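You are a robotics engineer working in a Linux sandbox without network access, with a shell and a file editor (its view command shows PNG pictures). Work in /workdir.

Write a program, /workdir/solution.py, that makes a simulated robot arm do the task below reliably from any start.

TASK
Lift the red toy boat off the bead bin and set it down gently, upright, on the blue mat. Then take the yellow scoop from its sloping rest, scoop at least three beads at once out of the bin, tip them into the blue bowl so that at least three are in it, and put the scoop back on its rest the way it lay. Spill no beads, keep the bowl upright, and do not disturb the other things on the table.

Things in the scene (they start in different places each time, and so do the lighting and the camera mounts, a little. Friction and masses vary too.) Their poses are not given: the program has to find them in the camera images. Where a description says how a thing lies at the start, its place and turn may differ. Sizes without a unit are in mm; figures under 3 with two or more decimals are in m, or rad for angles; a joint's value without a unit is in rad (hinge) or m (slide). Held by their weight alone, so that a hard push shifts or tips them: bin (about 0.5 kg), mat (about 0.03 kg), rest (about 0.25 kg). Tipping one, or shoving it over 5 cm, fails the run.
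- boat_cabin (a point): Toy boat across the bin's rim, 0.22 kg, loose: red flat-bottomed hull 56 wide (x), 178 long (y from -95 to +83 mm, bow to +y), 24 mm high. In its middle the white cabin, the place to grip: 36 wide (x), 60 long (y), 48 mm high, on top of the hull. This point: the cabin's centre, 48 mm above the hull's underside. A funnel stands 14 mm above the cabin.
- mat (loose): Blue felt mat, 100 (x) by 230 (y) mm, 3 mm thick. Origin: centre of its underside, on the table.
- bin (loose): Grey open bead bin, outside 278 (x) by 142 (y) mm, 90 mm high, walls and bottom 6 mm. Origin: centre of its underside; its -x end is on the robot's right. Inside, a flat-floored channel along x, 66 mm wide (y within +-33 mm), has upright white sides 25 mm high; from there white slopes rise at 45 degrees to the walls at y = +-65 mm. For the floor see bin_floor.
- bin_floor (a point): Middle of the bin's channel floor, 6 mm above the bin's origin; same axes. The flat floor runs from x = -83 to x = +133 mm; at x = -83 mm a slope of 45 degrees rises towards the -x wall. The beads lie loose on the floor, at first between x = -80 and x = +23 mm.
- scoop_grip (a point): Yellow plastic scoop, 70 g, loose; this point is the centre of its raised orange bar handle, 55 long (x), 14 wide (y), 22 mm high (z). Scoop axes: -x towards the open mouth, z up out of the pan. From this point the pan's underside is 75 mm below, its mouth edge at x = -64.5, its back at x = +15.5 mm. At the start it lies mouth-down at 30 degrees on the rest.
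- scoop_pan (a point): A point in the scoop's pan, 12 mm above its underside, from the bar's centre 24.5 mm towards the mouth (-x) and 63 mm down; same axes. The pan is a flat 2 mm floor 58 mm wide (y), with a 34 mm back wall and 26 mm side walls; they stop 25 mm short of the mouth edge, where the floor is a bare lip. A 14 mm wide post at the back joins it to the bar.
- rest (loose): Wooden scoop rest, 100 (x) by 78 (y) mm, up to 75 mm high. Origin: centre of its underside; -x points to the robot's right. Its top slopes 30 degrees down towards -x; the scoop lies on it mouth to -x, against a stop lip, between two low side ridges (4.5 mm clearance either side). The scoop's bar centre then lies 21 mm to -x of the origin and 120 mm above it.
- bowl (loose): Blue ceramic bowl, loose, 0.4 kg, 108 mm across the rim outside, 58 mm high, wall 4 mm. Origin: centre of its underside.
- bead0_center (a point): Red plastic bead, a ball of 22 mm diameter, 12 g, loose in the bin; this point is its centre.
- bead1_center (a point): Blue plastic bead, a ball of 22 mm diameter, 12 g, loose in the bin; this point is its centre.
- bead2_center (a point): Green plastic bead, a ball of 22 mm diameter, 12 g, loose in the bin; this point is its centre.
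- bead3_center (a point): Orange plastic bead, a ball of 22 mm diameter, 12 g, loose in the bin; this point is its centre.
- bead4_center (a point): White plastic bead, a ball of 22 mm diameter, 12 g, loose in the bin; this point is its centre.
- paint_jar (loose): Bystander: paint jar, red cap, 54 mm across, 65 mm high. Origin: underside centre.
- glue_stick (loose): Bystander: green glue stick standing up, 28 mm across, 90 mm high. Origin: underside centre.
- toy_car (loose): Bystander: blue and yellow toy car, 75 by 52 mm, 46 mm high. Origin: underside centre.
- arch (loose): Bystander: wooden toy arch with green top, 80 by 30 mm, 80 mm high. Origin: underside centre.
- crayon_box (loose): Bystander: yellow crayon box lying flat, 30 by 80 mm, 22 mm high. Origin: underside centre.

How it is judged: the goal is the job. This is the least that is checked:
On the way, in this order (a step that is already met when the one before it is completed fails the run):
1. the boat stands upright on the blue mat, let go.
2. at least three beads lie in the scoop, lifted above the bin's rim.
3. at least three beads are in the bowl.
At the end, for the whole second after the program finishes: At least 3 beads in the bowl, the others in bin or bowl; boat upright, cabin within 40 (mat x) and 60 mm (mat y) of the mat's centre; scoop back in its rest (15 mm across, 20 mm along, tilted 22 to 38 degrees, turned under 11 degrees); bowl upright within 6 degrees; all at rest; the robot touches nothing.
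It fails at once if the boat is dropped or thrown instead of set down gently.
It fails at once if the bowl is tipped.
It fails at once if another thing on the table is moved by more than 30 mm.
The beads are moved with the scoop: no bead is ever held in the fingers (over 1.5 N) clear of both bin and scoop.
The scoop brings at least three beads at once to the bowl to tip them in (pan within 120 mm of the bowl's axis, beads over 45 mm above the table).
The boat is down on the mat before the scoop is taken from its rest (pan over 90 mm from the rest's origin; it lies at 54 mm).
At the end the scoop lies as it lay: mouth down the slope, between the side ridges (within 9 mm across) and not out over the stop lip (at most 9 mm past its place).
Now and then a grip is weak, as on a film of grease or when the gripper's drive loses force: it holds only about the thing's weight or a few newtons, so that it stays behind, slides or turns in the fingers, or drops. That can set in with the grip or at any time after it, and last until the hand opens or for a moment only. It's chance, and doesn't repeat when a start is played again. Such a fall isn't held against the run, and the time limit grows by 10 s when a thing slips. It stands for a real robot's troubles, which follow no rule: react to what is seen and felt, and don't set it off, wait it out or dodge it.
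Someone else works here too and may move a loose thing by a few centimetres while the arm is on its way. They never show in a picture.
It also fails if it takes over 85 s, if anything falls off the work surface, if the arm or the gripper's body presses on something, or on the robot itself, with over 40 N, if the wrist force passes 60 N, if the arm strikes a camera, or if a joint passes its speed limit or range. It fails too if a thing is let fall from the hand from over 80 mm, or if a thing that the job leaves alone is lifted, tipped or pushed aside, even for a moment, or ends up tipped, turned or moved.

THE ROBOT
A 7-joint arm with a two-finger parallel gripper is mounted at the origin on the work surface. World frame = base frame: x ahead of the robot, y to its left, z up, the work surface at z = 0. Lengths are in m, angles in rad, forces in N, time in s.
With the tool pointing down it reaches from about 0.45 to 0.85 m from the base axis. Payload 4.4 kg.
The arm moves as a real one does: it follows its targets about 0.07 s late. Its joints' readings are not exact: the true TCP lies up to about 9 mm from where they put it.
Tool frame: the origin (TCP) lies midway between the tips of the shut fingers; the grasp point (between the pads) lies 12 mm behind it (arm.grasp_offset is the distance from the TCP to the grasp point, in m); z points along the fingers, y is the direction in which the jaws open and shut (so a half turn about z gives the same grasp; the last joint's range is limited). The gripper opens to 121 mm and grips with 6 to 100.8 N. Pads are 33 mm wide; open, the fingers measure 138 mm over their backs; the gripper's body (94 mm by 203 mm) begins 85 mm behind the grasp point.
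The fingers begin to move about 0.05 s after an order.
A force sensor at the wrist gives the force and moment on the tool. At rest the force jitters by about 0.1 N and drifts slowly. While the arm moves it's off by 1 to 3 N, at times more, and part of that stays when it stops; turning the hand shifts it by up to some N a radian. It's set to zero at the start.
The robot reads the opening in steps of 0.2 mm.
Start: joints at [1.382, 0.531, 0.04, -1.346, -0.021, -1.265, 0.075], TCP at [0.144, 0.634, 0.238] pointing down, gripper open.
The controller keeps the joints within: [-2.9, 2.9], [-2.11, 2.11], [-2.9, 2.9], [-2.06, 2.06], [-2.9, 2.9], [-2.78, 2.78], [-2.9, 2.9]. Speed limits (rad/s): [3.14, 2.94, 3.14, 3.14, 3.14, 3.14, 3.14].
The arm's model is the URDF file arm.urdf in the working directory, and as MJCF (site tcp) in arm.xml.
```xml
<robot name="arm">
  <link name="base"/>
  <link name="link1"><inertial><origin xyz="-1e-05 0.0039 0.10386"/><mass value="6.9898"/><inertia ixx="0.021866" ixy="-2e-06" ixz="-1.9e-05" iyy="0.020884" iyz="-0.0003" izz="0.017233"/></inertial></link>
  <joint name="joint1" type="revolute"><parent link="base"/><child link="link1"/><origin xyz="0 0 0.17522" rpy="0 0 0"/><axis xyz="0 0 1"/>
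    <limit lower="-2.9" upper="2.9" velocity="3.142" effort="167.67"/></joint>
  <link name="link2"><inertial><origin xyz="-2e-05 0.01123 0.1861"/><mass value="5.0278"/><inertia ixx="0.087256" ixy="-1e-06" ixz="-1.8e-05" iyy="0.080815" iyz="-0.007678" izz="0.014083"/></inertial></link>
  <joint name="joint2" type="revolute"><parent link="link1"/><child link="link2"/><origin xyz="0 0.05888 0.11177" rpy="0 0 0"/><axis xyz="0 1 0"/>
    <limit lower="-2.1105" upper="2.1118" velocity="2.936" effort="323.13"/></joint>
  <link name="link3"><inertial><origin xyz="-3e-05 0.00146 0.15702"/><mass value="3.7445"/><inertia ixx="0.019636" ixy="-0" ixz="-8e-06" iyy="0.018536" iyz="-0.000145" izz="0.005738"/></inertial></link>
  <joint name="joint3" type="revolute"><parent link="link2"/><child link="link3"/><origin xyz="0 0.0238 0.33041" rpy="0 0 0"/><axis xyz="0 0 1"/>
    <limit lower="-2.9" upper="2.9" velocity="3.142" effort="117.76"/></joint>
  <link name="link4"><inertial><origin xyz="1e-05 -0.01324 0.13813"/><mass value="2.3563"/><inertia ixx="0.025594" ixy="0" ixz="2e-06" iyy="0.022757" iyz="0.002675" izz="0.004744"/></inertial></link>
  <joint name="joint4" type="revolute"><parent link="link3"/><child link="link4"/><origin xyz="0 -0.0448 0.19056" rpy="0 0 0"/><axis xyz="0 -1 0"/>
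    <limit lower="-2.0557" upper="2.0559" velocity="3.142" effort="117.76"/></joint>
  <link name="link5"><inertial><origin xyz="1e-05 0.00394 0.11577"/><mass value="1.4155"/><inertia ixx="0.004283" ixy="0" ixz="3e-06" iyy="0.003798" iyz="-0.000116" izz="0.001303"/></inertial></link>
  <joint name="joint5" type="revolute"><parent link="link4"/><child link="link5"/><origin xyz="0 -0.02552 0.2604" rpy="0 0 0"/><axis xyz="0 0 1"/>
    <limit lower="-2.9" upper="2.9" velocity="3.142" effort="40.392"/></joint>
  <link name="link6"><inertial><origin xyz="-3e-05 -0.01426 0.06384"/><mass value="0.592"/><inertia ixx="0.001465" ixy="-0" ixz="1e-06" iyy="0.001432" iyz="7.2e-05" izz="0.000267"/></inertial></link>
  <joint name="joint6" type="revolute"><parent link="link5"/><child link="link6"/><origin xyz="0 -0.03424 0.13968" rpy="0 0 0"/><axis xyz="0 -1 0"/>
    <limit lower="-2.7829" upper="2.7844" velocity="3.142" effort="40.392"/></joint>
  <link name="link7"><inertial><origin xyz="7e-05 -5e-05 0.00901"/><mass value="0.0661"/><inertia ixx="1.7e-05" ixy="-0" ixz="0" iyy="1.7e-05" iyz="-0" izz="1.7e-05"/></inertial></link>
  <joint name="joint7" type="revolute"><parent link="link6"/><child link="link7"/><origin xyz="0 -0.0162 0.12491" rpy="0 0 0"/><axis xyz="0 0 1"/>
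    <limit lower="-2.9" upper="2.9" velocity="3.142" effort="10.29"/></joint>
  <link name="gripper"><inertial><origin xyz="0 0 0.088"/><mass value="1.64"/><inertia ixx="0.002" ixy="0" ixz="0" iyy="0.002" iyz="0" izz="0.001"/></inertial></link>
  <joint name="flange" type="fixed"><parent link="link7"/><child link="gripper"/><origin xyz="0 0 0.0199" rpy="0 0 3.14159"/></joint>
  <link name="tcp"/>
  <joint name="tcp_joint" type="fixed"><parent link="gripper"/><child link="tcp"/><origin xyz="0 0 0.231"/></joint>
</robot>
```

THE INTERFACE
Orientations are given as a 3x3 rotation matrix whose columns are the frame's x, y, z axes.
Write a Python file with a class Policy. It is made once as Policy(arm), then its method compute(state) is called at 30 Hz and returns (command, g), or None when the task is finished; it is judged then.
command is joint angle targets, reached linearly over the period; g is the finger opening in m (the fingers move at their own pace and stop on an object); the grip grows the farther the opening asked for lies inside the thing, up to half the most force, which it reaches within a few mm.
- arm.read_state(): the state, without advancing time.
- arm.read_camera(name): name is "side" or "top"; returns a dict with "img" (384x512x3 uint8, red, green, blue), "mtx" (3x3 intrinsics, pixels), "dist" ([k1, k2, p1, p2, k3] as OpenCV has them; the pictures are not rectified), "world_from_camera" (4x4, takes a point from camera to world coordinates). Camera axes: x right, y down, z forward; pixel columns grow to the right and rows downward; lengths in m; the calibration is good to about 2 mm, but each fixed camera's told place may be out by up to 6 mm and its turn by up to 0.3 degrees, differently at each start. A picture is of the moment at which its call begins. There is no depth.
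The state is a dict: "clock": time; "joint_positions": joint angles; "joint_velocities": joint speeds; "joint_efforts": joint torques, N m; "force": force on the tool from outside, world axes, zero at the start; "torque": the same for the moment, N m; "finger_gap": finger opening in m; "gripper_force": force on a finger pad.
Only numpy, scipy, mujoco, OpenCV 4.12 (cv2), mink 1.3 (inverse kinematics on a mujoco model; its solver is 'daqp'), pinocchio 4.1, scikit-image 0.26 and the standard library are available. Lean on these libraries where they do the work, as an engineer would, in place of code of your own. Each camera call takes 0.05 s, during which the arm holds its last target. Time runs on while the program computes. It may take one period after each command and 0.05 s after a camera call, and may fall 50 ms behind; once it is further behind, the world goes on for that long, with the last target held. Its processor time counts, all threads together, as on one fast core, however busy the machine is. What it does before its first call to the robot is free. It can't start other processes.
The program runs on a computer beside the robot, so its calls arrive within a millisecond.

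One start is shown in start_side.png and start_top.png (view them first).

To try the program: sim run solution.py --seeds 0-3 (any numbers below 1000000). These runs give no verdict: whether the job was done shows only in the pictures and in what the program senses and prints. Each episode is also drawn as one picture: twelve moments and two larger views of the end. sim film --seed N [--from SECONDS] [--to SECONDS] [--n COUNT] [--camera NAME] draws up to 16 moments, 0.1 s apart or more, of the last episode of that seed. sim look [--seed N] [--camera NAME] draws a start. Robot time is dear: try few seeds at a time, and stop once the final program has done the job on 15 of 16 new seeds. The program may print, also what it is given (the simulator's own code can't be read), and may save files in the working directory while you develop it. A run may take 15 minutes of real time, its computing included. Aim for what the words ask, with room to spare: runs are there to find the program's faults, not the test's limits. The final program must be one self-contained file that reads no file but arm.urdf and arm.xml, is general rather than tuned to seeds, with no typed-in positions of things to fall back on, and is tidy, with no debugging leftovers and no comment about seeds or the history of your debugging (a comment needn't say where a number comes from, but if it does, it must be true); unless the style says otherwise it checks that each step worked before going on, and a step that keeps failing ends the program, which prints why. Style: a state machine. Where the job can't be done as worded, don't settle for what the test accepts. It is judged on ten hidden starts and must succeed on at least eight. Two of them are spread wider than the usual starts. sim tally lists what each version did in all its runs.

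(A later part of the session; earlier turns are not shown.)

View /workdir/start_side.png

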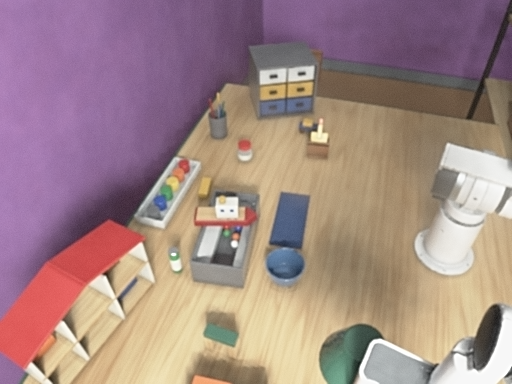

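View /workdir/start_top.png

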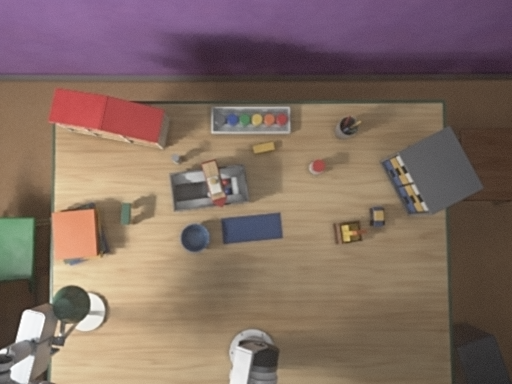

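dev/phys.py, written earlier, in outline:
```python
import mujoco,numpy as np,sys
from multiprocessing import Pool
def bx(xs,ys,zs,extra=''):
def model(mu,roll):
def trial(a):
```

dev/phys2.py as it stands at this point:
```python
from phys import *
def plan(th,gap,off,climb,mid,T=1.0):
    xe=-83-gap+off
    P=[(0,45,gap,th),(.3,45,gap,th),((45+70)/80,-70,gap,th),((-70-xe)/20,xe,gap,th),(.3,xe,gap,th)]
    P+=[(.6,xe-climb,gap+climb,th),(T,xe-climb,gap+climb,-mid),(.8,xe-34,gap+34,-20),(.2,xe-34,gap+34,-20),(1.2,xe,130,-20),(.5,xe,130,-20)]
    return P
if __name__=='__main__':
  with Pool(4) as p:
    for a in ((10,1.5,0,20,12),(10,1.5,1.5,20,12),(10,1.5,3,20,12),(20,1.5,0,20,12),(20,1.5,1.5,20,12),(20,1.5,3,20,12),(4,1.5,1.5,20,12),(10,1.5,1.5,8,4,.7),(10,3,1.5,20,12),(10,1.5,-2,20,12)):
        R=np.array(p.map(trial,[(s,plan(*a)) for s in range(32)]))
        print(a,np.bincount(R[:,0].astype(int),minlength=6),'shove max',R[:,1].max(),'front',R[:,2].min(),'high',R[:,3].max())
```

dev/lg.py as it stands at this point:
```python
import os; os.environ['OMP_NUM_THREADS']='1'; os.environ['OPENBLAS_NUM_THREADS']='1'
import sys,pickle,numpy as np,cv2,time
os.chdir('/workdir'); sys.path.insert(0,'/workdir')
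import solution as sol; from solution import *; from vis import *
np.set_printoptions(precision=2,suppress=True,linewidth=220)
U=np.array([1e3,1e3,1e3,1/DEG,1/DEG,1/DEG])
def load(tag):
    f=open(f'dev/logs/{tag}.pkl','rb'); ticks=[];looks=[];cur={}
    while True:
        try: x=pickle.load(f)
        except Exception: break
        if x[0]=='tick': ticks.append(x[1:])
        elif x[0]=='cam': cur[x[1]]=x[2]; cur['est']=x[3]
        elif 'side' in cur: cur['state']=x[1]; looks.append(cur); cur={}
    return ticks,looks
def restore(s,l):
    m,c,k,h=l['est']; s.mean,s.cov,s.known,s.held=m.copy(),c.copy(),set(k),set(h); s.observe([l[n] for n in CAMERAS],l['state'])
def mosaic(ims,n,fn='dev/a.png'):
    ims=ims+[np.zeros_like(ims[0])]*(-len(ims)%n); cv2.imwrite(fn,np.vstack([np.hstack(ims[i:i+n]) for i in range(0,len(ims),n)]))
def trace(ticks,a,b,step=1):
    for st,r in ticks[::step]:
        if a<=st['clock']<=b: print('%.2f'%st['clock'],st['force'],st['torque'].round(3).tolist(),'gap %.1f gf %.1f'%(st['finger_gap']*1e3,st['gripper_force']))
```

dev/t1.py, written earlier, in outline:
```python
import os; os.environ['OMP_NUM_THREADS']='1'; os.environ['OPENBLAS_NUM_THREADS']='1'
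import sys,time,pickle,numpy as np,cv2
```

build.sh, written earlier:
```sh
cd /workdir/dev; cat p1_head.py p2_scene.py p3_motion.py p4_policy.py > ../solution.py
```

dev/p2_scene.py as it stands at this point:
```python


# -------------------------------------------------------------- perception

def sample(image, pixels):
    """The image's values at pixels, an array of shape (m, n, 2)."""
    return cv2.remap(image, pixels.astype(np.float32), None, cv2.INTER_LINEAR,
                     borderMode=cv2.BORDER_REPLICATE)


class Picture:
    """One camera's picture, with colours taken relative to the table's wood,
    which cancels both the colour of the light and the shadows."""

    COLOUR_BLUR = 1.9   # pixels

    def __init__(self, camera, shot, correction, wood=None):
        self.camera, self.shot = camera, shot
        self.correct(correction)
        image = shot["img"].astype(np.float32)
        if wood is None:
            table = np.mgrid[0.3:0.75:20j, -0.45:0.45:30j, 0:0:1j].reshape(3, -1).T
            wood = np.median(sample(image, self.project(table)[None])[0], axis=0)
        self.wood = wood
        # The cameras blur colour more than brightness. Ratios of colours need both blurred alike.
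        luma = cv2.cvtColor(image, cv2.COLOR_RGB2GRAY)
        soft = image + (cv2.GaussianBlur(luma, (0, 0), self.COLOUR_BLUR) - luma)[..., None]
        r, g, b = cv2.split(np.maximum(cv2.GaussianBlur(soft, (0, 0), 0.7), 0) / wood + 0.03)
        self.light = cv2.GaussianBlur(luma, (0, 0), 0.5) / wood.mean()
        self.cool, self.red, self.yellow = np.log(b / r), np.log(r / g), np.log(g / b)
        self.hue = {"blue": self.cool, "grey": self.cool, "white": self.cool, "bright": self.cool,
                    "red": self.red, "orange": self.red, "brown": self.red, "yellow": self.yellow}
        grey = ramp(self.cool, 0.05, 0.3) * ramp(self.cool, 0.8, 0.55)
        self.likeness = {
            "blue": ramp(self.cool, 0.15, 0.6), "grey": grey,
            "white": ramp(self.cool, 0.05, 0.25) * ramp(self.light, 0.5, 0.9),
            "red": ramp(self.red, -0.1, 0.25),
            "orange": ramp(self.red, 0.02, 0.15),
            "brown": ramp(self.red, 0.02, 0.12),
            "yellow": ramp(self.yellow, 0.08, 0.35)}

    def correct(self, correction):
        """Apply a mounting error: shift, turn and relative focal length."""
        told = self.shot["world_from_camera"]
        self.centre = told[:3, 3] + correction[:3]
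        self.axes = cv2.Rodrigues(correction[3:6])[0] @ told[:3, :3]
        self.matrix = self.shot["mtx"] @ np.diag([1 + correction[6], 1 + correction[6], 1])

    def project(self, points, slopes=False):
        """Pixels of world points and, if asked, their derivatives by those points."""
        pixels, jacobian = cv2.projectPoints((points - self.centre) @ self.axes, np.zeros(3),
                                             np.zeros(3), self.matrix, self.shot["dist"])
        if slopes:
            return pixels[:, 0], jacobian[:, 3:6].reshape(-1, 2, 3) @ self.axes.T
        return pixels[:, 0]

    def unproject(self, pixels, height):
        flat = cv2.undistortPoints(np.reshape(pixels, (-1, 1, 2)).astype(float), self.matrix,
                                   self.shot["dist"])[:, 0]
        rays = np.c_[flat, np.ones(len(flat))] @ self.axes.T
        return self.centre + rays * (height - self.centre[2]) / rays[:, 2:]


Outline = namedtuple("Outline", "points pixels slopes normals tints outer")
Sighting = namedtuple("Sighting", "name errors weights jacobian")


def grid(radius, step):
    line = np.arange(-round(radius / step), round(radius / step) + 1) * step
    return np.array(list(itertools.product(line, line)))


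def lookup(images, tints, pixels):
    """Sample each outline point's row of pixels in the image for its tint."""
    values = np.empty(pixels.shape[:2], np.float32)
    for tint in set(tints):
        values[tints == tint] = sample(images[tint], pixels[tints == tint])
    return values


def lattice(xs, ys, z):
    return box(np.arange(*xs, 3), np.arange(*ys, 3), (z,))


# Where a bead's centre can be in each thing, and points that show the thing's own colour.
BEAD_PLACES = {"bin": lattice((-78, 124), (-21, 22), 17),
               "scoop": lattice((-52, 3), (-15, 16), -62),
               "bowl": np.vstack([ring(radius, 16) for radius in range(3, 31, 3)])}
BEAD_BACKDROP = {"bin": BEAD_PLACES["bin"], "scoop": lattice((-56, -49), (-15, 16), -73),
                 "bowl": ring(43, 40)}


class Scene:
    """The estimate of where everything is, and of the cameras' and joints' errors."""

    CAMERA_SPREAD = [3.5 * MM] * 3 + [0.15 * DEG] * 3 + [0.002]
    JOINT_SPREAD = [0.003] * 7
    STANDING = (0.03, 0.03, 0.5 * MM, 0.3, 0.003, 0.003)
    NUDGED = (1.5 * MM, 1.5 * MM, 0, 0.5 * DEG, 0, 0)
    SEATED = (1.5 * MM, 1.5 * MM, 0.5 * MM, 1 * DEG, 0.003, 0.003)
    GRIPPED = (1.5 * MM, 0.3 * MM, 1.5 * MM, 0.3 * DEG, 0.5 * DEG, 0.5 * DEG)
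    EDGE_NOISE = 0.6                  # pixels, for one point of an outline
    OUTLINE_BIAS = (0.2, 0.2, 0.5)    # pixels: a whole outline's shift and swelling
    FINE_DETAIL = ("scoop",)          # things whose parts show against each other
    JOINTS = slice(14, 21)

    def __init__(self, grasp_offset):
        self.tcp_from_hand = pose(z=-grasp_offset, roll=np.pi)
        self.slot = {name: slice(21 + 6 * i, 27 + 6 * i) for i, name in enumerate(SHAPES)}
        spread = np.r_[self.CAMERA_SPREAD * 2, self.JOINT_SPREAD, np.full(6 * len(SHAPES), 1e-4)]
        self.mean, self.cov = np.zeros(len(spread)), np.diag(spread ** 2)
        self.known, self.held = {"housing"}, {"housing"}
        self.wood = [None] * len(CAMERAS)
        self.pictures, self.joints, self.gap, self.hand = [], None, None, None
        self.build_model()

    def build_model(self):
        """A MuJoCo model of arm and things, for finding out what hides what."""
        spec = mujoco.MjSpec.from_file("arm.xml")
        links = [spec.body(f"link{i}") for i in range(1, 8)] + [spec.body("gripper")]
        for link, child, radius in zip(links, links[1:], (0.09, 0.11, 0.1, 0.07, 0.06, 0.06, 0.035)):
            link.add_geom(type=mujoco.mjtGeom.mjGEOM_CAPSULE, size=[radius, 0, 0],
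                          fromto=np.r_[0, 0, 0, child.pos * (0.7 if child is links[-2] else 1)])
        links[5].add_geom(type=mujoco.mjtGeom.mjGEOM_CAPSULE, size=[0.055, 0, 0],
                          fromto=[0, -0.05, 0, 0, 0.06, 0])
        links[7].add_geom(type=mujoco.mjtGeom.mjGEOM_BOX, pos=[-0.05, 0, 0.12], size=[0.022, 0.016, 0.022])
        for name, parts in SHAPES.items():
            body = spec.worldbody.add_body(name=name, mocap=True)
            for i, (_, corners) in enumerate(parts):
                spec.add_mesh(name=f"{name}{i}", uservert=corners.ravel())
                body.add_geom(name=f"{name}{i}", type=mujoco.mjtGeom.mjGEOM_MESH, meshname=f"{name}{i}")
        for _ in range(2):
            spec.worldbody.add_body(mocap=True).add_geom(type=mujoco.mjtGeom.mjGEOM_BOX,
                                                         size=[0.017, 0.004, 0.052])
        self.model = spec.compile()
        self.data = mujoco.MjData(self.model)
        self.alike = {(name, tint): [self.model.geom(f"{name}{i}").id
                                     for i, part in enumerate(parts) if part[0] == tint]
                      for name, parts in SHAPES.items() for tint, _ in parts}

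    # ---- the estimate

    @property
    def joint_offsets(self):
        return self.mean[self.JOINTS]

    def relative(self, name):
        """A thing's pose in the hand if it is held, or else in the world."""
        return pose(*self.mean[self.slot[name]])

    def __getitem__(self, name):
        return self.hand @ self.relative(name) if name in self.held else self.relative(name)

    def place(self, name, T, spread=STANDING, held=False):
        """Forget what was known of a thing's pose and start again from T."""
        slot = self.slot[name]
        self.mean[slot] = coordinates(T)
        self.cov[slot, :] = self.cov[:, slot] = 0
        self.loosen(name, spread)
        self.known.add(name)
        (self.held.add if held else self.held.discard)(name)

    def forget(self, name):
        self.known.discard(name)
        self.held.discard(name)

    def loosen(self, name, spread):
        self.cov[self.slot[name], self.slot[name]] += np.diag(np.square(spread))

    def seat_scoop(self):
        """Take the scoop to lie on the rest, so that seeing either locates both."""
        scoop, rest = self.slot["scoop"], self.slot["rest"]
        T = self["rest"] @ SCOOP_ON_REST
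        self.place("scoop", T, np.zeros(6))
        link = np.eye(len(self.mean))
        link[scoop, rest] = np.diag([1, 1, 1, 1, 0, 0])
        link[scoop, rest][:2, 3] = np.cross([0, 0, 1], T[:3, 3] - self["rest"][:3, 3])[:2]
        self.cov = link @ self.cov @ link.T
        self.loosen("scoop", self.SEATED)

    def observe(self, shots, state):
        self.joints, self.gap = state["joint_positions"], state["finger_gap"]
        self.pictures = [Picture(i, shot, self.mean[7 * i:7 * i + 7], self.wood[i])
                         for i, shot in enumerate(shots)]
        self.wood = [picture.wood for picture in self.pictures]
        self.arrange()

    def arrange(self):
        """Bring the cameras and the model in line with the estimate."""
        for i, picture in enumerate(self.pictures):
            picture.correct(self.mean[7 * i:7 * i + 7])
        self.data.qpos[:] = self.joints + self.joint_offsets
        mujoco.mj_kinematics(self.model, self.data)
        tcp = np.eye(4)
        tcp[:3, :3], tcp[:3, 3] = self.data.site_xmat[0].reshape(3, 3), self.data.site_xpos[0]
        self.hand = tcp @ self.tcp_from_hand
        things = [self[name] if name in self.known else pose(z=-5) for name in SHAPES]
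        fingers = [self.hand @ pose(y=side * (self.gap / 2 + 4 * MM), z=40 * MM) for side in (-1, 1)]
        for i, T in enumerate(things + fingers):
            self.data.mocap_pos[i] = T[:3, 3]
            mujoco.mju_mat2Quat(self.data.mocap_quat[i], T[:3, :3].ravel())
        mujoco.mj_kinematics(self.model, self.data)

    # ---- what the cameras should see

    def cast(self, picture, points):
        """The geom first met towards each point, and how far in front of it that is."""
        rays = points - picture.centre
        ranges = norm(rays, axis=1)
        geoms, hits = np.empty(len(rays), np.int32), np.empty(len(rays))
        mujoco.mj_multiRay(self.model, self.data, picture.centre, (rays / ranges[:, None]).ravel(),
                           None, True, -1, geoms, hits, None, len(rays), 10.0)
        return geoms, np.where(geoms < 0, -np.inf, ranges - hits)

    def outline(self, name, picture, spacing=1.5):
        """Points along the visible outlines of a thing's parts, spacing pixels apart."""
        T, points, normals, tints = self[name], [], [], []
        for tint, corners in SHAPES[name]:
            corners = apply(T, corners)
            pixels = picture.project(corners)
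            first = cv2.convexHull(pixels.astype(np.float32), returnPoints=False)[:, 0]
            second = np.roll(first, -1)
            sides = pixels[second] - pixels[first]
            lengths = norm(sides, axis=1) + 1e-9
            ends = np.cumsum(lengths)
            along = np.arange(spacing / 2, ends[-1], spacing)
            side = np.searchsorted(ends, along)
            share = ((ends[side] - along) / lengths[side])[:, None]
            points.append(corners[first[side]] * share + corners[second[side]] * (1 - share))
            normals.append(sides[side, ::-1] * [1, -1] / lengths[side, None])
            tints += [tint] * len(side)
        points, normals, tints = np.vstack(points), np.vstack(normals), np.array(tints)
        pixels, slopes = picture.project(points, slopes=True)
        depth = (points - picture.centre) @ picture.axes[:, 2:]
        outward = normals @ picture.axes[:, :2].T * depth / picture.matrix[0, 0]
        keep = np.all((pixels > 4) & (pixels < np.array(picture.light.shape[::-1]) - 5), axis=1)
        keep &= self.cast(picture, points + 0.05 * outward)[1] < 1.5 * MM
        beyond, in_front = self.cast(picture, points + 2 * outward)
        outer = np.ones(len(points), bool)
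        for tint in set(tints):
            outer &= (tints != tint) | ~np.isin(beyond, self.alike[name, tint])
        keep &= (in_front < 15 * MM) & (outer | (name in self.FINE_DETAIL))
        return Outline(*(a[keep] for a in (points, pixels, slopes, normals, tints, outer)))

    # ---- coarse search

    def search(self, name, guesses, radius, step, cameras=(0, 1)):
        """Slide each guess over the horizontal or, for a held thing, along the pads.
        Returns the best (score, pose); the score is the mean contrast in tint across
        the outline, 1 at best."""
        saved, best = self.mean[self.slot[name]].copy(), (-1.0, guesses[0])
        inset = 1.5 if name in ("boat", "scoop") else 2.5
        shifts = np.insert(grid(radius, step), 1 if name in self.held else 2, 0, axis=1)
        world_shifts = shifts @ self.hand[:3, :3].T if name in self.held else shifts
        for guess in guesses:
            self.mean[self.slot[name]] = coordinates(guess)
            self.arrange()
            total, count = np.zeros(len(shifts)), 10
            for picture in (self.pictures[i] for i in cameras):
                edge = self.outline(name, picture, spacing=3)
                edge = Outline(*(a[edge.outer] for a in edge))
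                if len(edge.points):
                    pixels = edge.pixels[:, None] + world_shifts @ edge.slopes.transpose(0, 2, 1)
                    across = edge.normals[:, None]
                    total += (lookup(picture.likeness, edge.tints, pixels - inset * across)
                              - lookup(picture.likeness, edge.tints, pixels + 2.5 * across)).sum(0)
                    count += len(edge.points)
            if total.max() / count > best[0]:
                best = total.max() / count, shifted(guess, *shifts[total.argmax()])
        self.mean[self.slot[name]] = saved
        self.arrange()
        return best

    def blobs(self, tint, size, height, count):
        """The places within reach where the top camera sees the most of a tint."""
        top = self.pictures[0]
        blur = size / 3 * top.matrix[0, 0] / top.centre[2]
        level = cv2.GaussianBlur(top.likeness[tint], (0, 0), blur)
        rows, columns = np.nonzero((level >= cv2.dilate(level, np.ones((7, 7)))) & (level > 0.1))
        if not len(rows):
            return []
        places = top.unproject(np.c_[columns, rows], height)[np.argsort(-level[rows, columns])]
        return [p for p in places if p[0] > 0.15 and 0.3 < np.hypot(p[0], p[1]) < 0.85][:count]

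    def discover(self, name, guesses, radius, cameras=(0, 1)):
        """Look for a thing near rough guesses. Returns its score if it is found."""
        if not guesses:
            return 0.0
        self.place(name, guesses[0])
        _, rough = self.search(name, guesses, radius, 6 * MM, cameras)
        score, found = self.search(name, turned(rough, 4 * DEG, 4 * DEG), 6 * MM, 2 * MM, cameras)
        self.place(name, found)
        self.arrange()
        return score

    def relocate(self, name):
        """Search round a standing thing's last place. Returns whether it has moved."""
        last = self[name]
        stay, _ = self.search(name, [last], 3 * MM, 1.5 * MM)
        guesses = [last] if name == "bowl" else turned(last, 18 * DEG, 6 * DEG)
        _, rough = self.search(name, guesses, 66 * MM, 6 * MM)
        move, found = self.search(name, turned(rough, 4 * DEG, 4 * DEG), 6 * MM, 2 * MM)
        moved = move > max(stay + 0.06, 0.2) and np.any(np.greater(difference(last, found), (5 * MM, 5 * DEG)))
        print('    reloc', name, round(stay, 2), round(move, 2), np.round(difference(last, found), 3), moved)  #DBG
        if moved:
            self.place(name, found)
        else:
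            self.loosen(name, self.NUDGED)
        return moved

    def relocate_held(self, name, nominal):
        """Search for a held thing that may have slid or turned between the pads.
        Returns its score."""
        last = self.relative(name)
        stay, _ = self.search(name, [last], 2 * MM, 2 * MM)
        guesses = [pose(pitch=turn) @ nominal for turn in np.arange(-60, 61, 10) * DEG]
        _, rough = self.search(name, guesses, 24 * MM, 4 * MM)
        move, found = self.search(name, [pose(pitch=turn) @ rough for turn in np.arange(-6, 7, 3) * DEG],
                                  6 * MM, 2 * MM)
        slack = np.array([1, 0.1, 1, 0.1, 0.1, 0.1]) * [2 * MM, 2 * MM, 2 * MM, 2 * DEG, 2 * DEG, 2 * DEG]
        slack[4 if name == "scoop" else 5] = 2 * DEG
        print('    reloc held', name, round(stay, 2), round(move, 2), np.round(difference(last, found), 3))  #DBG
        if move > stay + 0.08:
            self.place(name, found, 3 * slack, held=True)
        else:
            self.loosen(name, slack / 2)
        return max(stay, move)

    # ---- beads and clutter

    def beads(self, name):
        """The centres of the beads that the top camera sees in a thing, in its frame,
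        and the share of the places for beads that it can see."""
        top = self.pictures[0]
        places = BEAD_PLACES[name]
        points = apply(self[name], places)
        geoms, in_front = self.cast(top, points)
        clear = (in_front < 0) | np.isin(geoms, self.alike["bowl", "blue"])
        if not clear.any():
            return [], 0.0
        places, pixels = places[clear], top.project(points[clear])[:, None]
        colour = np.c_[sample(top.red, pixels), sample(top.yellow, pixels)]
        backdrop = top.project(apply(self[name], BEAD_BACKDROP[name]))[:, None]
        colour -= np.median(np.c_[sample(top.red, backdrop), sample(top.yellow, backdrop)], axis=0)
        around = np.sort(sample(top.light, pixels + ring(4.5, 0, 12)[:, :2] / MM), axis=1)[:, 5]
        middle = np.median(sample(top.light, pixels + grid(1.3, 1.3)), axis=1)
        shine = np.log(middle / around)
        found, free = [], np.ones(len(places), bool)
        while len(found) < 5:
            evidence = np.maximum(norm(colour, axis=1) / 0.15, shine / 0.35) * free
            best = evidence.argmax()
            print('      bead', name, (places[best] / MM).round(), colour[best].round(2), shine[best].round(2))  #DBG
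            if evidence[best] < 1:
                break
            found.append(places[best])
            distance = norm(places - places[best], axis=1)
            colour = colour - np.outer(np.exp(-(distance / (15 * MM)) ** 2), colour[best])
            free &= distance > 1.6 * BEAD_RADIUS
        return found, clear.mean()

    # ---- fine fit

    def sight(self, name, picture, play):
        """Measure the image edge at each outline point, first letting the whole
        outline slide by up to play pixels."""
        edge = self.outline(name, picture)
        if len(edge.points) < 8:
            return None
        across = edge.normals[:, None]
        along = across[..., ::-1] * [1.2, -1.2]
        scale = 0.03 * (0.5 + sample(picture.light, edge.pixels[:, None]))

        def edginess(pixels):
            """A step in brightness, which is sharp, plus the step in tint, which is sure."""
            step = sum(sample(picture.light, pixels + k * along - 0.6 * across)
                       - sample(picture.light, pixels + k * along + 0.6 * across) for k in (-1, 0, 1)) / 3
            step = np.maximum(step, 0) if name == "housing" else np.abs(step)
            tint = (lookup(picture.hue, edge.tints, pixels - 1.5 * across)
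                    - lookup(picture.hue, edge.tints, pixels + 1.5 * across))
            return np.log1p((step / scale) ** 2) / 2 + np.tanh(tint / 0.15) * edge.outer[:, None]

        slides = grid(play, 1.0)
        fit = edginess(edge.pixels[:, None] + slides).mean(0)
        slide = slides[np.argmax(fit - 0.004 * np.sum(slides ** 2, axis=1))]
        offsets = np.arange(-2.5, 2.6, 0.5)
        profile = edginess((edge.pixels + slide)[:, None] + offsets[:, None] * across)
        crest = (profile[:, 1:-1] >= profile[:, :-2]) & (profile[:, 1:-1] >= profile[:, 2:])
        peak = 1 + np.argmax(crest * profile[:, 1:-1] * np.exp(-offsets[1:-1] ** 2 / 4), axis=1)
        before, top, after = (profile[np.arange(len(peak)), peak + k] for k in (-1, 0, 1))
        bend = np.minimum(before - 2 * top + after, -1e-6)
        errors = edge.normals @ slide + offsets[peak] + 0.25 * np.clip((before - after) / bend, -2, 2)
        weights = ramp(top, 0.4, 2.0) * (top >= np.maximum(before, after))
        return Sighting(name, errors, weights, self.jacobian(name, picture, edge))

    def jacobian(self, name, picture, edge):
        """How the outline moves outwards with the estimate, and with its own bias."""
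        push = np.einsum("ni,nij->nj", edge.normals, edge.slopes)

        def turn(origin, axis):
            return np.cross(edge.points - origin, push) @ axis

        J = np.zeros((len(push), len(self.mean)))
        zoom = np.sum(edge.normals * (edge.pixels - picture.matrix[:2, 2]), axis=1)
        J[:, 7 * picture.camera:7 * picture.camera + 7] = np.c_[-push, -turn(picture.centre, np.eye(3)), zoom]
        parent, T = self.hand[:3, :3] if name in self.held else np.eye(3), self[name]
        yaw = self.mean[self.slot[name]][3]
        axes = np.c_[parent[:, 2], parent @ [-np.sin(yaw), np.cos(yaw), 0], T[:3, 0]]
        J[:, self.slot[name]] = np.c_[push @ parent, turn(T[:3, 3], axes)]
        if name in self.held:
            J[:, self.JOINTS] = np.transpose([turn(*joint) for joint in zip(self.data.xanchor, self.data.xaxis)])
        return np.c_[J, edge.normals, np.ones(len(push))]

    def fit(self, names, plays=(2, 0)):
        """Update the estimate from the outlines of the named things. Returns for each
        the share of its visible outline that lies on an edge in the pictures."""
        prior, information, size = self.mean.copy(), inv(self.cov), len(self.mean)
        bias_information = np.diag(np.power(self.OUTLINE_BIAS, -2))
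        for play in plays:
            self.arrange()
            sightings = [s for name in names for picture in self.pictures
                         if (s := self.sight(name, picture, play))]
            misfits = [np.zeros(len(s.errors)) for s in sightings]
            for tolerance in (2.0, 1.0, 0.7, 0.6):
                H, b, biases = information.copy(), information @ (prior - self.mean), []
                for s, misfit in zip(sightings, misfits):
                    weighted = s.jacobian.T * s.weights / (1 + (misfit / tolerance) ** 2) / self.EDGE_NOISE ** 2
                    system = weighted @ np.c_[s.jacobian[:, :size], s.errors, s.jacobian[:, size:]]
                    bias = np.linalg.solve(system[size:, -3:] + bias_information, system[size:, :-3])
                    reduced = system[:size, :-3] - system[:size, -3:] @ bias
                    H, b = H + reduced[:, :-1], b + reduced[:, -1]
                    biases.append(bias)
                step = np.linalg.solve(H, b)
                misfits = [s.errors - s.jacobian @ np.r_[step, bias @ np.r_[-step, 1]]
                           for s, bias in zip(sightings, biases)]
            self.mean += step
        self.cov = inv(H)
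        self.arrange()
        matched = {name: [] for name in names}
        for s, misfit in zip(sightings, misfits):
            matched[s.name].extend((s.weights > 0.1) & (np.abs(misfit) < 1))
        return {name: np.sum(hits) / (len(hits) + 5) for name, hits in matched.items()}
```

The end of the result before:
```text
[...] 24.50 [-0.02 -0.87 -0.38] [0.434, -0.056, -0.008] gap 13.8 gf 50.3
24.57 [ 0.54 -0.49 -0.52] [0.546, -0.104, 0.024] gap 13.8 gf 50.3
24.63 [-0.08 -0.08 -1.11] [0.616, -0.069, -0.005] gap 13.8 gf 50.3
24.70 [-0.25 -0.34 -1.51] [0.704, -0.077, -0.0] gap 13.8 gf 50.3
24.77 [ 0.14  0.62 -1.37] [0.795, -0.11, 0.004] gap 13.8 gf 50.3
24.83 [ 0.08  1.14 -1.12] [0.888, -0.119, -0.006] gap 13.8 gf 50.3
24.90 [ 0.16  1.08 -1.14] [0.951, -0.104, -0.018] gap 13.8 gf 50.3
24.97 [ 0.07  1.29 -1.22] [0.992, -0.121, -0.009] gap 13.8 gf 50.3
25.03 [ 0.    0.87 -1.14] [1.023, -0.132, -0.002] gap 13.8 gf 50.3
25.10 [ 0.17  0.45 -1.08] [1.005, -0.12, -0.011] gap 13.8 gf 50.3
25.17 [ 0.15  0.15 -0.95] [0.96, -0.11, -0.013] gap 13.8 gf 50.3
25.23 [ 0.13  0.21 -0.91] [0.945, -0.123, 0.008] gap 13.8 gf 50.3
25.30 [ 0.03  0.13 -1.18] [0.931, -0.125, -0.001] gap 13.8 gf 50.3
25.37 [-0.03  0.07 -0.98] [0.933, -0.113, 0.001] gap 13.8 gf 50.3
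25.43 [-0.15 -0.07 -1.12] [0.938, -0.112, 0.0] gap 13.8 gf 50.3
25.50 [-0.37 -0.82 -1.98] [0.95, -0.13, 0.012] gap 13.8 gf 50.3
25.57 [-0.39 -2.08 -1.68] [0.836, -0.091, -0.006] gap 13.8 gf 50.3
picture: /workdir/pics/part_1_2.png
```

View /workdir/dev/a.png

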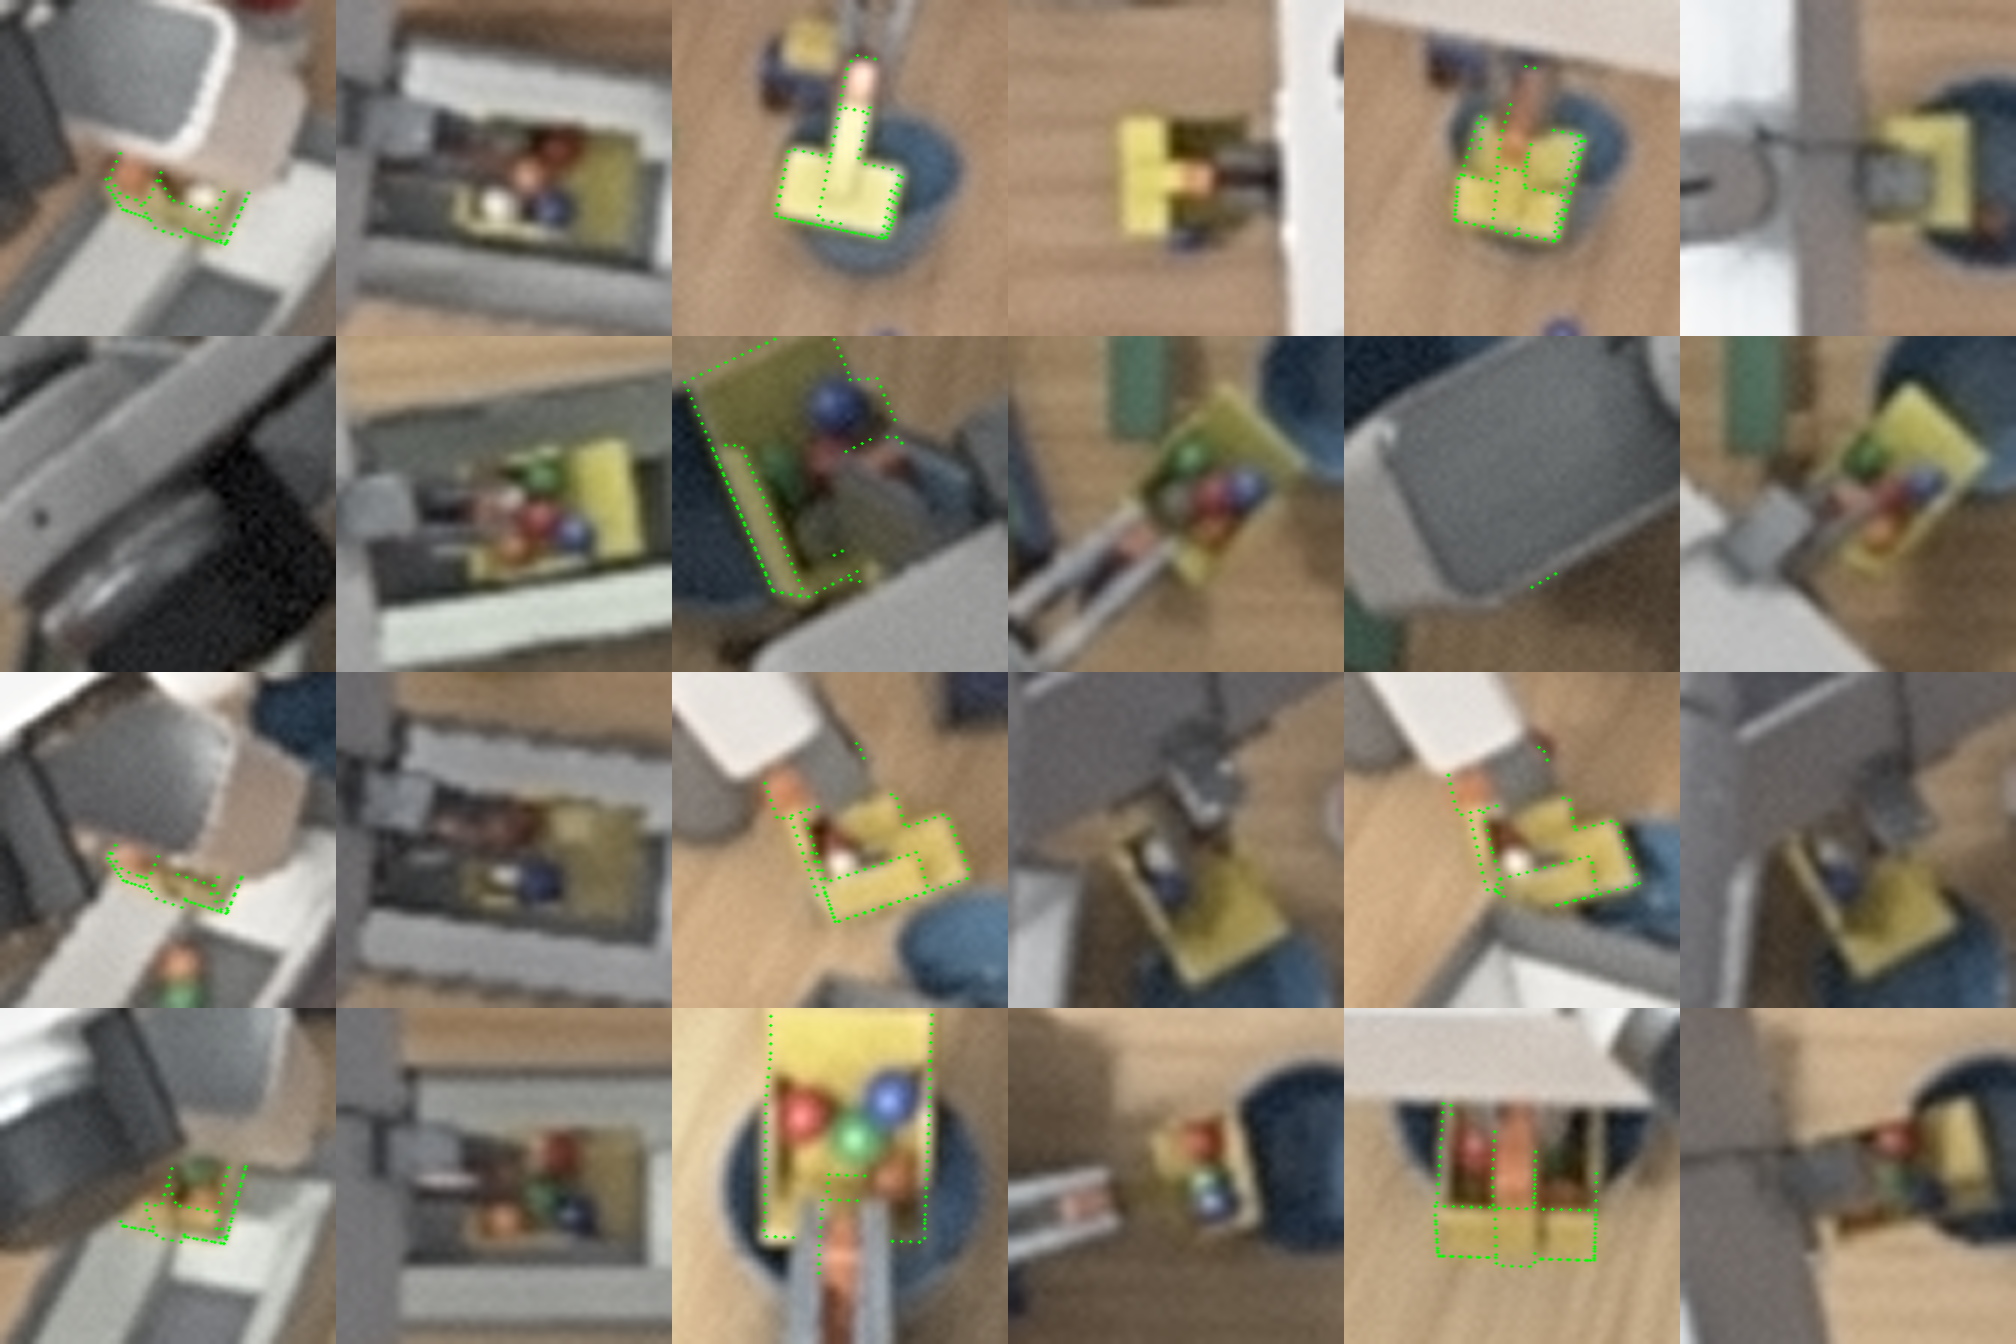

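```bash
cd /workdir/dev; cat > phys2.py <<'E'
from phys import *
def plan(th,gap,off,c1,mid,c2):
    xe=-83-gap+off
    P=[(0,45,gap,th),(.3,45,gap,th),((45+70)/80,-70,gap,th),((-70-xe)/20,xe,gap,th),(.2,xe,gap,th)]
    P+=[(.6,xe-c1,gap+c1,th),(.8,xe-c1-6,gap+c1+6,-mid),(.6,xe-c2,gap+c2,-mid),(.3,xe-c2,gap+c2,-mid),(.6,xe-c2+15,90,-22),(.8,xe,140,-25),(.5,xe,140,-25)]
    return P
if __name__=='__main__':
  with Pool(4) as p:
    for a in ((10,1.5,0,14,12,22),(10,1.5,2,14,12,22),(10,1.5,0,14,12,45),(10,1.5,2,14,12,45),(10,1.5,3.5,14,12,45),(10,1.5,5,14,12,45),(10,1.5,3.5,8,6,45),(10,1.5,-2,14,12,45)):
        R=np.array(p.map(trial,[(s,plan(*a)) for s in range(32)]))
        print(a,np.bincount(R[:,0].astype(int),minlength=6),'shove max',R[:,1].max(),'front',R[:,2].min(),'high',R[:,3].max())
E
python phys2.py
```

```bash
cd /workdir/dev; python - <<'E'
s=open('p2_scene.py').read()
a=s.index('    def relocate_held'); b=s.index('    # ---- beads and clutter')
s=s[:a]+'''    def coverage(self, name, guesses, radius, step, cost=None):
        """Like search(), but scoring the thing's whole visible area: each pixel that has the
        thing's tint counts for it, any other against it. Returns (score, pose, pixels)."""
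        saved, best = self.mean[self.slot[name]].copy(), (-np.inf, guesses[0], 0)
        shifts, world_shifts = self.shifts(name, radius, step)
        corners = np.vstack([corners for _, corners in SHAPES[name]])
        for guess in guesses:
            self.mean[self.slot[name]] = coordinates(guess)
            self.arrange()
            total, area = np.zeros(len(shifts)), 0
            for picture in self.pictures:
                hull = picture.project(apply(self[name], corners))
                (u0, v0), (u1, v1) = hull.min(0), hull.max(0)
                stride = np.sqrt((u1 - u0) * (v1 - v0) / 400)
                points = picture.unproject(np.mgrid[u0:u1:stride, v0:v1:stride].reshape(2, -1).T, self[name][2, 3])
                geoms, _ = self.cast(picture, points)
                for tint in {tint for tint, _ in SHAPES[name]}:
                    seen = points[np.isin(geoms, self.alike[name, tint])]
                    if len(seen):
                        pixels, slopes = picture.project(seen, slopes=True)
                        pixels = pixels[:, None] + world_shifts @ slopes.transpose(0, 2, 1)
                        total += (2 * sample(picture.likeness[tint], pixels) - 0.7).sum(0) * stride ** 2
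                        area += len(seen) * stride ** 2
            if cost:
                total -= cost(guess[:3, 3] + shifts, guess)
            if total.max() > best[0]:
                best = total.max(), shifted(guess, *shifts[total.argmax()]), area
        self.mean[self.slot[name]] = saved
        self.arrange()
        return best

    def shifts(self, name, radius, step):
        shifts = np.insert(grid(radius, step), 1 if name in self.held else 2, 0, axis=1)
        return shifts, shifts @ self.hand[:3, :3].T if name in self.held else shifts

'''+s[b:]
s=s.replace('''        shifts = np.insert(grid(radius, step), 1 if name in self.held else 2, 0, axis=1)
        world_shifts = shifts @ self.hand[:3, :3].T if name in self.held else shifts
''','''        shifts, world_shifts = self.shifts(name, radius, step)
''')
s=s.replace('ramp(self.yellow, 0.08, 0.35)','ramp(self.yellow, 0.03, 0.25)')
open('p2_scene.py','w').write(s)
E
sh build.sh; cat > t7.py <<'E'
from lg import *
from t1 import survey
def views(tags,name='scoop'):
  for tag in tags:
    T,L=load(tag); s=Scene(.0115); s.observe([L[0][n] for n in CAMERAS],L[0]['state']); survey(s); rel=None
    for l in L[1:]:
        m,c,k,h=l['est']
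        for n in k-{'housing'}: 
            if n not in h: s.place(n,pose(*m[s.slot[n]]))
        s.forget(name)
        s.observe([l[n] for n in CAMERAS],l['state']); s.fit(['housing'],(6,0))
        if name in h:
            if rel is None: rel=pose(*m[s.slot[name]]); k0=1
            s.place(name,rel,Scene.GRIPPED,held=True); s.arrange()
            yield tag,l['state']['clock'],s,rel
if __name__=='__main__':
  for tag,t,s,rel in views(['b_0','b_1','b_2','b_3']):
    t0=time.process_time()
    stay=s.coverage('scoop',[rel],2*MM,2*MM)
    R=[s.coverage('scoop',[pose(pitch=a*DEG)@rel],3*MM,3*MM)[0] for a in (-40,-20,-10,10,20,40)]
    mv=s.coverage('scoop',[pose(pitch=a*DEG)@rel for a in range(-60,61,10)],20*MM,4*MM)
    print(tag,'%.1f'%t,'area %d stay %d'%(stay[2],stay[0]),np.round(R).astype(int),'best %d'%mv[0],((coordinates(mv[1])-coordinates(rel))*U)[[0,2,4]],'%.2f'%(time.process_time()-t0))
E
python t7.py
```

```text
(10, 1.5, 0, 14, 12, 22) [ 0  0  0  2  1 29] shove max 1.2 front 14.0 high 13.0
(10, 1.5, 2, 14, 12, 22) [ 0  0  1  5  3 23] shove max 0.0 front 6.0 high 13.0
(10, 1.5, 0, 14, 12, 45) [ 0  0  0  0  3 29] shove max 1.2 front 14.0 high 13.0
(10, 1.5, 2, 14, 12, 45) [ 0  0  0  0  2 30] shove max 0.0 front 14.0 high 13.0
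(10, 1.5, 3.5, 14, 12, 45) [ 0  0  0  0  8 24] shove max 0.3 front 14.0 high 13.0
(10, 1.5, 5, 14, 12, 45) [ 0  0  2  0  6 24] shove max 6.0 front 14.0 high 13.0
(10, 1.5, 3.5, 8, 6, 45) [ 0  0  1  1  5 25] shove max 2.3 front 14.0 high 13.0
(10, 1.5, -2, 14, 12, 45) [ 0  0  0  0  2 30] shove max 3.2 front 14.0 high 13.0
```

```text
b_0 14.3 area 694 stay 819 [629 712 765 749 510  76] best 814 [4. 0. 0.] 0.05
b_0 15.9 area 730 stay 670 [357 601 668 573 421 128] best 670 [ -5.2  -2.  -10. ] 0.05
b_0 16.9 area 683 stay 576 [321 518 580 498 404  99] best 610 [ -5.2  -6.  -10. ] 0.05
b_0 25.0 area 569 stay -104 [-333 -236 -155  -87  -99  -74] best -11 [ -0.9 -13.1  60. ] 0.05
b_0 27.0 area 592 stay 228 [ 30 167 238 158  92 -56] best 244 [ -5.2  -6.  -10. ] 0.05
b_0 29.0 area 560 stay 332 [232 242 327 257 144 -37] best 372 [ -9.2  -6.  -10. ] 0.06
b_0 33.9 area 739 stay 848 [622 740 785 745 499  68] best 847 [ 0. -4.  0.] 0.05
b_0 34.8 area 689 stay 814 [621 713 765 748 514  84] best 816 [ 0. -4.  0.] 0.05
b_1 14.2 area 536 stay 525 [397 511 542 453 385 216] best 551 [ -5.2  -6.1 -10. ] 0.05
b_1 16.0 area 703 stay 535 [212 447 526 481 406 179] best 586 [-13.2 -10.1 -10. ] 0.05
b_1 16.9 area 645 stay 494 [201 429 488 456 363 124] best 560 [-13.2 -10.1 -10. ] 0.05
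b_1 25.6 area 361 stay -16 [-127  -70  -32   18   16   23] best 73 [  7.3 -32.6  60. ] 0.05
b_1 27.9 area 1358 stay 421 [ 55 228 366 347 224  32] best 417 [-4.  0.  0.] 0.05
b_1 29.7 area 327 stay 82 [-314 -141    1   17  -92 -277] best 94 [  8. -20.   0.] 0.05
b_1 34.7 area 557 stay 546 [371 499 550 459 390 208] best 567 [ -5.2  -6.1 -10. ] 0.05
b_1 35.6 area 532 stay 539 [378 508 530 458 396 192] best 549 [ -5.2  -6.1 -10. ] 0.05
b_2 16.0 area 570 stay 569 [528 559 567 545 403  98] best 613 [-14.5 -16.2 -20. ] 0.05
b_2 17.5 area 709 stay 384 [100 333 394 336 212 -18] best 395 [ -5.1  -2.  -10. ] 0.05
b_2 18.5 area 656 stay 350 [141 297 353 306 196 -48] best 384 [ -9.1 -10.  -10. ] 0.05
b_2 26.6 area 482 stay -216 [-378 -316 -261 -197 -176 -173] best -100 [-17.5 -13.   60. ] 0.06
b_2 28.5 area 719 stay 413 [-133  113  307  411  338  208] best 409 [ 4.7 -6.2 10. ] 0.04
b_2 29.7 area 626 stay 312 [-133   38  213  280  237  126] best 306 [0. 0. 0.] 0.05
b_2 34.2 area 603 stay 567 [510 569 574 524 375  56] best 630 [-14.5 -16.2 -20. ] 0.05
b_2 35.1 area 564 stay 548 [517 535 552 518 384  75] best 599 [-18.2 -13.5 -40. ] 0.05
b_3 16.1 area 539 stay 449 [273 392 460 379 289 150] best 458 [ -1.1   2.  -10. ] 0.06
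b_3 17.8 area 632 stay 228 [-30 122 208 162  93 -60] best 226 [4. 0. 0.] 0.06
b_3 18.8 area 598 stay 237 [ 11 156 239 182 123 -17] best 239 [ -5.1  -2.  -10. ] 0.06
b_3 25.9 area 549 stay -145 [-215 -190 -165 -136 -168 -209] best -36 [-30.6 -12.2 -60. ] 0.06
b_3 28.9 area 1336 stay 597 [ 60 289 449 643 598 496] best 644 [ 12.7 -10.2  10. ] 0.06
b_3 32.1 area 916 stay 391 [ 80 254 330 319 183   1] best 440 [ -4. -20.   0.] 0.07
b_3 37.6 area 295 stay 305 [277 289 284 295 213  22] best 305 [-4. -4.  0.] 0.05
```

```bash
cd /workdir/dev; python - <<'E'
s=open('p2_scene.py').read()
a=s.index('    def search('); b=s.index('    def blobs(')
s=s[:a]+'''    def search(self, name, guesses, radius, step, cameras=(0, 1), sharp=False):
        """Slide each guess over the horizontal or, for a held thing, along the pads, and
        return the best (score, pose). The score is the outline's mean contrast in tint, 1 at
        best; with sharp, it is how much more edge the outline lies on than it would by chance."""
        saved, best = self.mean[self.slot[name]].copy(), (-np.inf, guesses[0])
        shifts = np.insert(grid(radius, step), 1 if name in self.held else 2, 0, axis=1)
        world_shifts = shifts @ self.hand[:3, :3].T if name in self.held else shifts
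        inset = 1.5 if name in ("boat", "scoop") else 2.5
        for guess in guesses:
            self.mean[self.slot[name]] = coordinates(guess)
            self.arrange()
            total, count = np.zeros(len(shifts)), 10
            for picture in (self.pictures[i] for i in cameras):
                edge = self.outline(name, picture, spacing=2.5)
                if not sharp:
                    edge = Outline(*(a[edge.outer] for a in edge))
                if not len(edge.points):
                    continue
                pixels = edge.pixels[:, None] + world_shifts @ edge.slopes.transpose(0, 2, 1)
                if sharp:
                    total += (picture.edginess(edge, pixels) - self.CHANCE_EDGINESS).sum(0)
                else:
                    across = edge.normals[:, None]
                    total += (lookup(picture.likeness, edge.tints, pixels - inset * across)
                              - lookup(picture.likeness, edge.tints, pixels + 2.5 * across)).sum(0)
                    count += len(edge.points)
            if total.max() / count > best[0]:
                best = total.max() / count, shifted(guess, *shifts[total.argmax()])
        self.mean[self.slot[name]] = saved
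        self.arrange()
        return best

'''+s[b:]
a=s.index('    def coverage('); b=s.index('    # ---- beads and clutter')
s=s[:a]+s[b:]
a=s.index('        across = edge.normals[:, None]\n        along'); b=s.index('        slides = grid(play')
s=s[:a]+s[b:]
s=s.replace('fit = edginess(edge.pixels[:, None] + slides)','fit = picture.edginess(edge, edge.pixels[:, None] + slides)').replace('profile = edginess((edge.pixels + slide)[:, None] + offsets[:, None] * across)','profile = picture.edginess(edge, (edge.pixels + slide)[:, None] + offsets[:, None] * edge.normals[:, None])')
s=s.replace('''    def unproject(''','''    def edginess(self, edge, pixels):
        """How much each outline point's row of pixels looks like its edge: a step in
        brightness, which is sharp, plus a step in tint, which is sure."""
        across = edge.normals[:, None]
        along = across[..., ::-1] * [1.2, -1.2]
        inside, outside = (sum(sample(self.light, pixels + k * along + side * across) for k in (-1, 0, 1)) / 3
                           for side in (-0.6, 0.6))
        step = (inside - outside) / (0.015 * (1 + inside + outside))
        step[(edge.tints == "bright")[:, None] & (step < 0)] = 0
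        tint = (lookup(self.hue, edge.tints, pixels - 1.5 * across)
                - lookup(self.hue, edge.tints, pixels + 1.5 * across))
        return np.log1p(step ** 2) / 2 + np.tanh(tint / 0.15) * edge.outer[:, None]

    def unproject(''')
s=s.replace('    OUTLINE_BIAS =','    CHANCE_EDGINESS = 1.0\n    OUTLINE_BIAS =')
open('p2_scene.py','w').write(s)
s=open('t7.py').read()
s=s[:s.index('    stay=s.cov')]+'''    stay=s.search('scoop',[rel],2*MM,2*MM,sharp=True)
    R=[s.search('scoop',[pose(pitch=a*DEG)@rel],15*MM,3*MM,sharp=True) for a in range(-50,51,5)]
    mv=max(R,key=lambda r:r[0])
    print(tag,'%.1f'%t,'stay %.1f'%stay[0],np.round([r[0] for r in R[::2]]).astype(int),'best %.1f'%mv[0],((coordinates(mv[1])-coordinates(rel))*U)[[0,2,4]],'%.2f'%(time.process_time()-t0))
'''
open('t7.py','w').write(s)
E
sh build.sh; python t7.py
```

```text
b_0 14.3 stay 9.1 [-3  0  3  5  8  9  6  4  0 -3 -3] best 9.0 [ 0. -3.  0.] 0.10
b_0 15.9 stay 12.9 [ 1  2  3  7 11 13 10  5  2 -1 -2] best 12.7 [-3. -3.  0.] 0.11
b_0 16.9 stay 14.4 [ 2  3  5 12 14 14 13  9  5  3  1] best 15.3 [-6.5 -5.  -5. ] 0.10
b_0 25.0 stay 3.8 [-2 -1  1  3  3  4  2  2  1  0  0] best 4.0 [-3.5  1.  -5. ] 0.10
b_0 27.0 stay 13.4 [ 4  5  5  8 12 13 12 11  8  6  4] best 13.4 [6.5 2.  5. ] 0.11
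b_0 29.0 stay 8.2 [2 3 4 6 8 8 7 6 3 3 4] best 8.6 [ -2.5 -16.    5. ] 0.10
b_0 33.9 stay 8.6 [-4 -2  2  4  6  9  5  2 -1 -4 -4] best 8.6 [ 0. -3.  0.] 0.10
b_0 34.8 stay 9.4 [-3  0  3  6  8 10  6  4  1 -3 -3] best 9.6 [-3. -6.  0.] 0.11
b_1 14.2 stay 8.4 [3 4 4 6 9 8 7 3 4 2 1] best 9.1 [-3.5 -5.  -5. ] 0.11
b_1 16.0 stay 8.6 [ 0  0  2  6 10  9  7  5  2  2  1] best 10.0 [-13.2 -10.1 -10. ] 0.12
b_1 16.9 stay 8.3 [-1 -1  2  7  9  8  7  5  4  3  2] best 9.1 [-6.5 -5.  -5. ] 0.11
b_1 25.6 stay 2.8 [0 0 1 3 3 3 2 2 1 1 1] best 3.4 [-10.2  -1.1 -10. ] 0.07
b_1 27.9 stay 9.1 [-2  0  2  4  8  9  8  5  2 -1 -3] best 9.5 [-6.5  4.  -5. ] 0.11
b_1 29.7 stay 1.0 [-7 -6 -5 -3 -1  2  3  1 -1 -2 -2] best 2.8 [  6.8 -17.   10. ] 0.10
b_1 34.7 stay 5.5 [ 1  1  1  3  5  5  5  3  1  0 -1] best 6.2 [9.5 5.  5. ] 0.10
b_1 35.6 stay 9.4 [3 3 4 6 9 9 8 4 4 2 1] best 9.5 [-3.5 -5.  -5. ] 0.10
b_2 16.0 stay 5.6 [-2  1  5  6  8  8  6  4  3 -2 -3] best 8.4 [-15.5 -14.   -5. ] 0.10
b_2 17.5 stay 10.3 [ 1  1  1  7 10 10  8  4  2 -2 -2] best 10.8 [-6.5 -5.  -5. ] 0.11
b_2 18.5 stay 13.4 [ 4  4  5 12 14 14 12  8  4  2 -1] best 13.9 [-3. -6.  0.] 0.10
b_2 26.6 stay 1.9 [-3 -3 -1  1  2  2  1  0  0  0  0] best 2.0 [15.4 -7.1  5. ] 0.09
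b_2 28.5 stay 4.2 [-3 -3 -3  0  3  4  3  1 -1 -2 -2] best 4.4 [ 0. -3.  0.] 0.09
b_2 29.7 stay 4.5 [-4 -4 -3  0  4  5  5  4  0  0  0] best 5.2 [ 3.4 -4.1  5. ] 0.09
b_2 34.2 stay 4.4 [-2 -2  2  4  6  7  3  3  2 -3 -3] best 6.9 [-12.5 -14.   -5. ] 0.09
b_2 35.1 stay 5.5 [-2  0  4  6  8  8  6  4  3 -2 -3] best 8.4 [-12.5 -14.   -5. ] 0.11
b_3 16.1 stay 10.8 [ 5  5  5  9 11 11 10  6  4  2  0] best 11.8 [-3.5 -2.  -5. ] 0.11
b_3 17.8 stay 13.2 [ 3  3  5 10 12 13 10  7  4  1  0] best 13.2 [0. 0. 0.] 0.12
b_3 18.8 stay 12.0 [ 4  5  5 10 13 12 10  7  6  3  1] best 12.9 [-3.5 -2.  -5. ] 0.12
b_3 25.9 stay 2.3 [-2 -2 -2  0  1  2  2  1  1  0  0] best 2.4 [ 3.4 -1.1  5. ] 0.10
b_3 28.9 stay 3.1 [-2 -1  0  1  2  3  3  3  2  0  0] best 3.4 [15.9 -6.3 15. ] 0.11
b_3 32.1 stay 4.8 [-3 -2 -1  1  4  5  5  4  4  2  2] best 5.2 [13.1  9.4 25. ] 0.11
b_3 37.6 stay 1.1 [-2 -1  1  1  1  1  0 -1 -2 -3 -5] best 1.4 [-10.1  -4.  -10. ] 0.09
```

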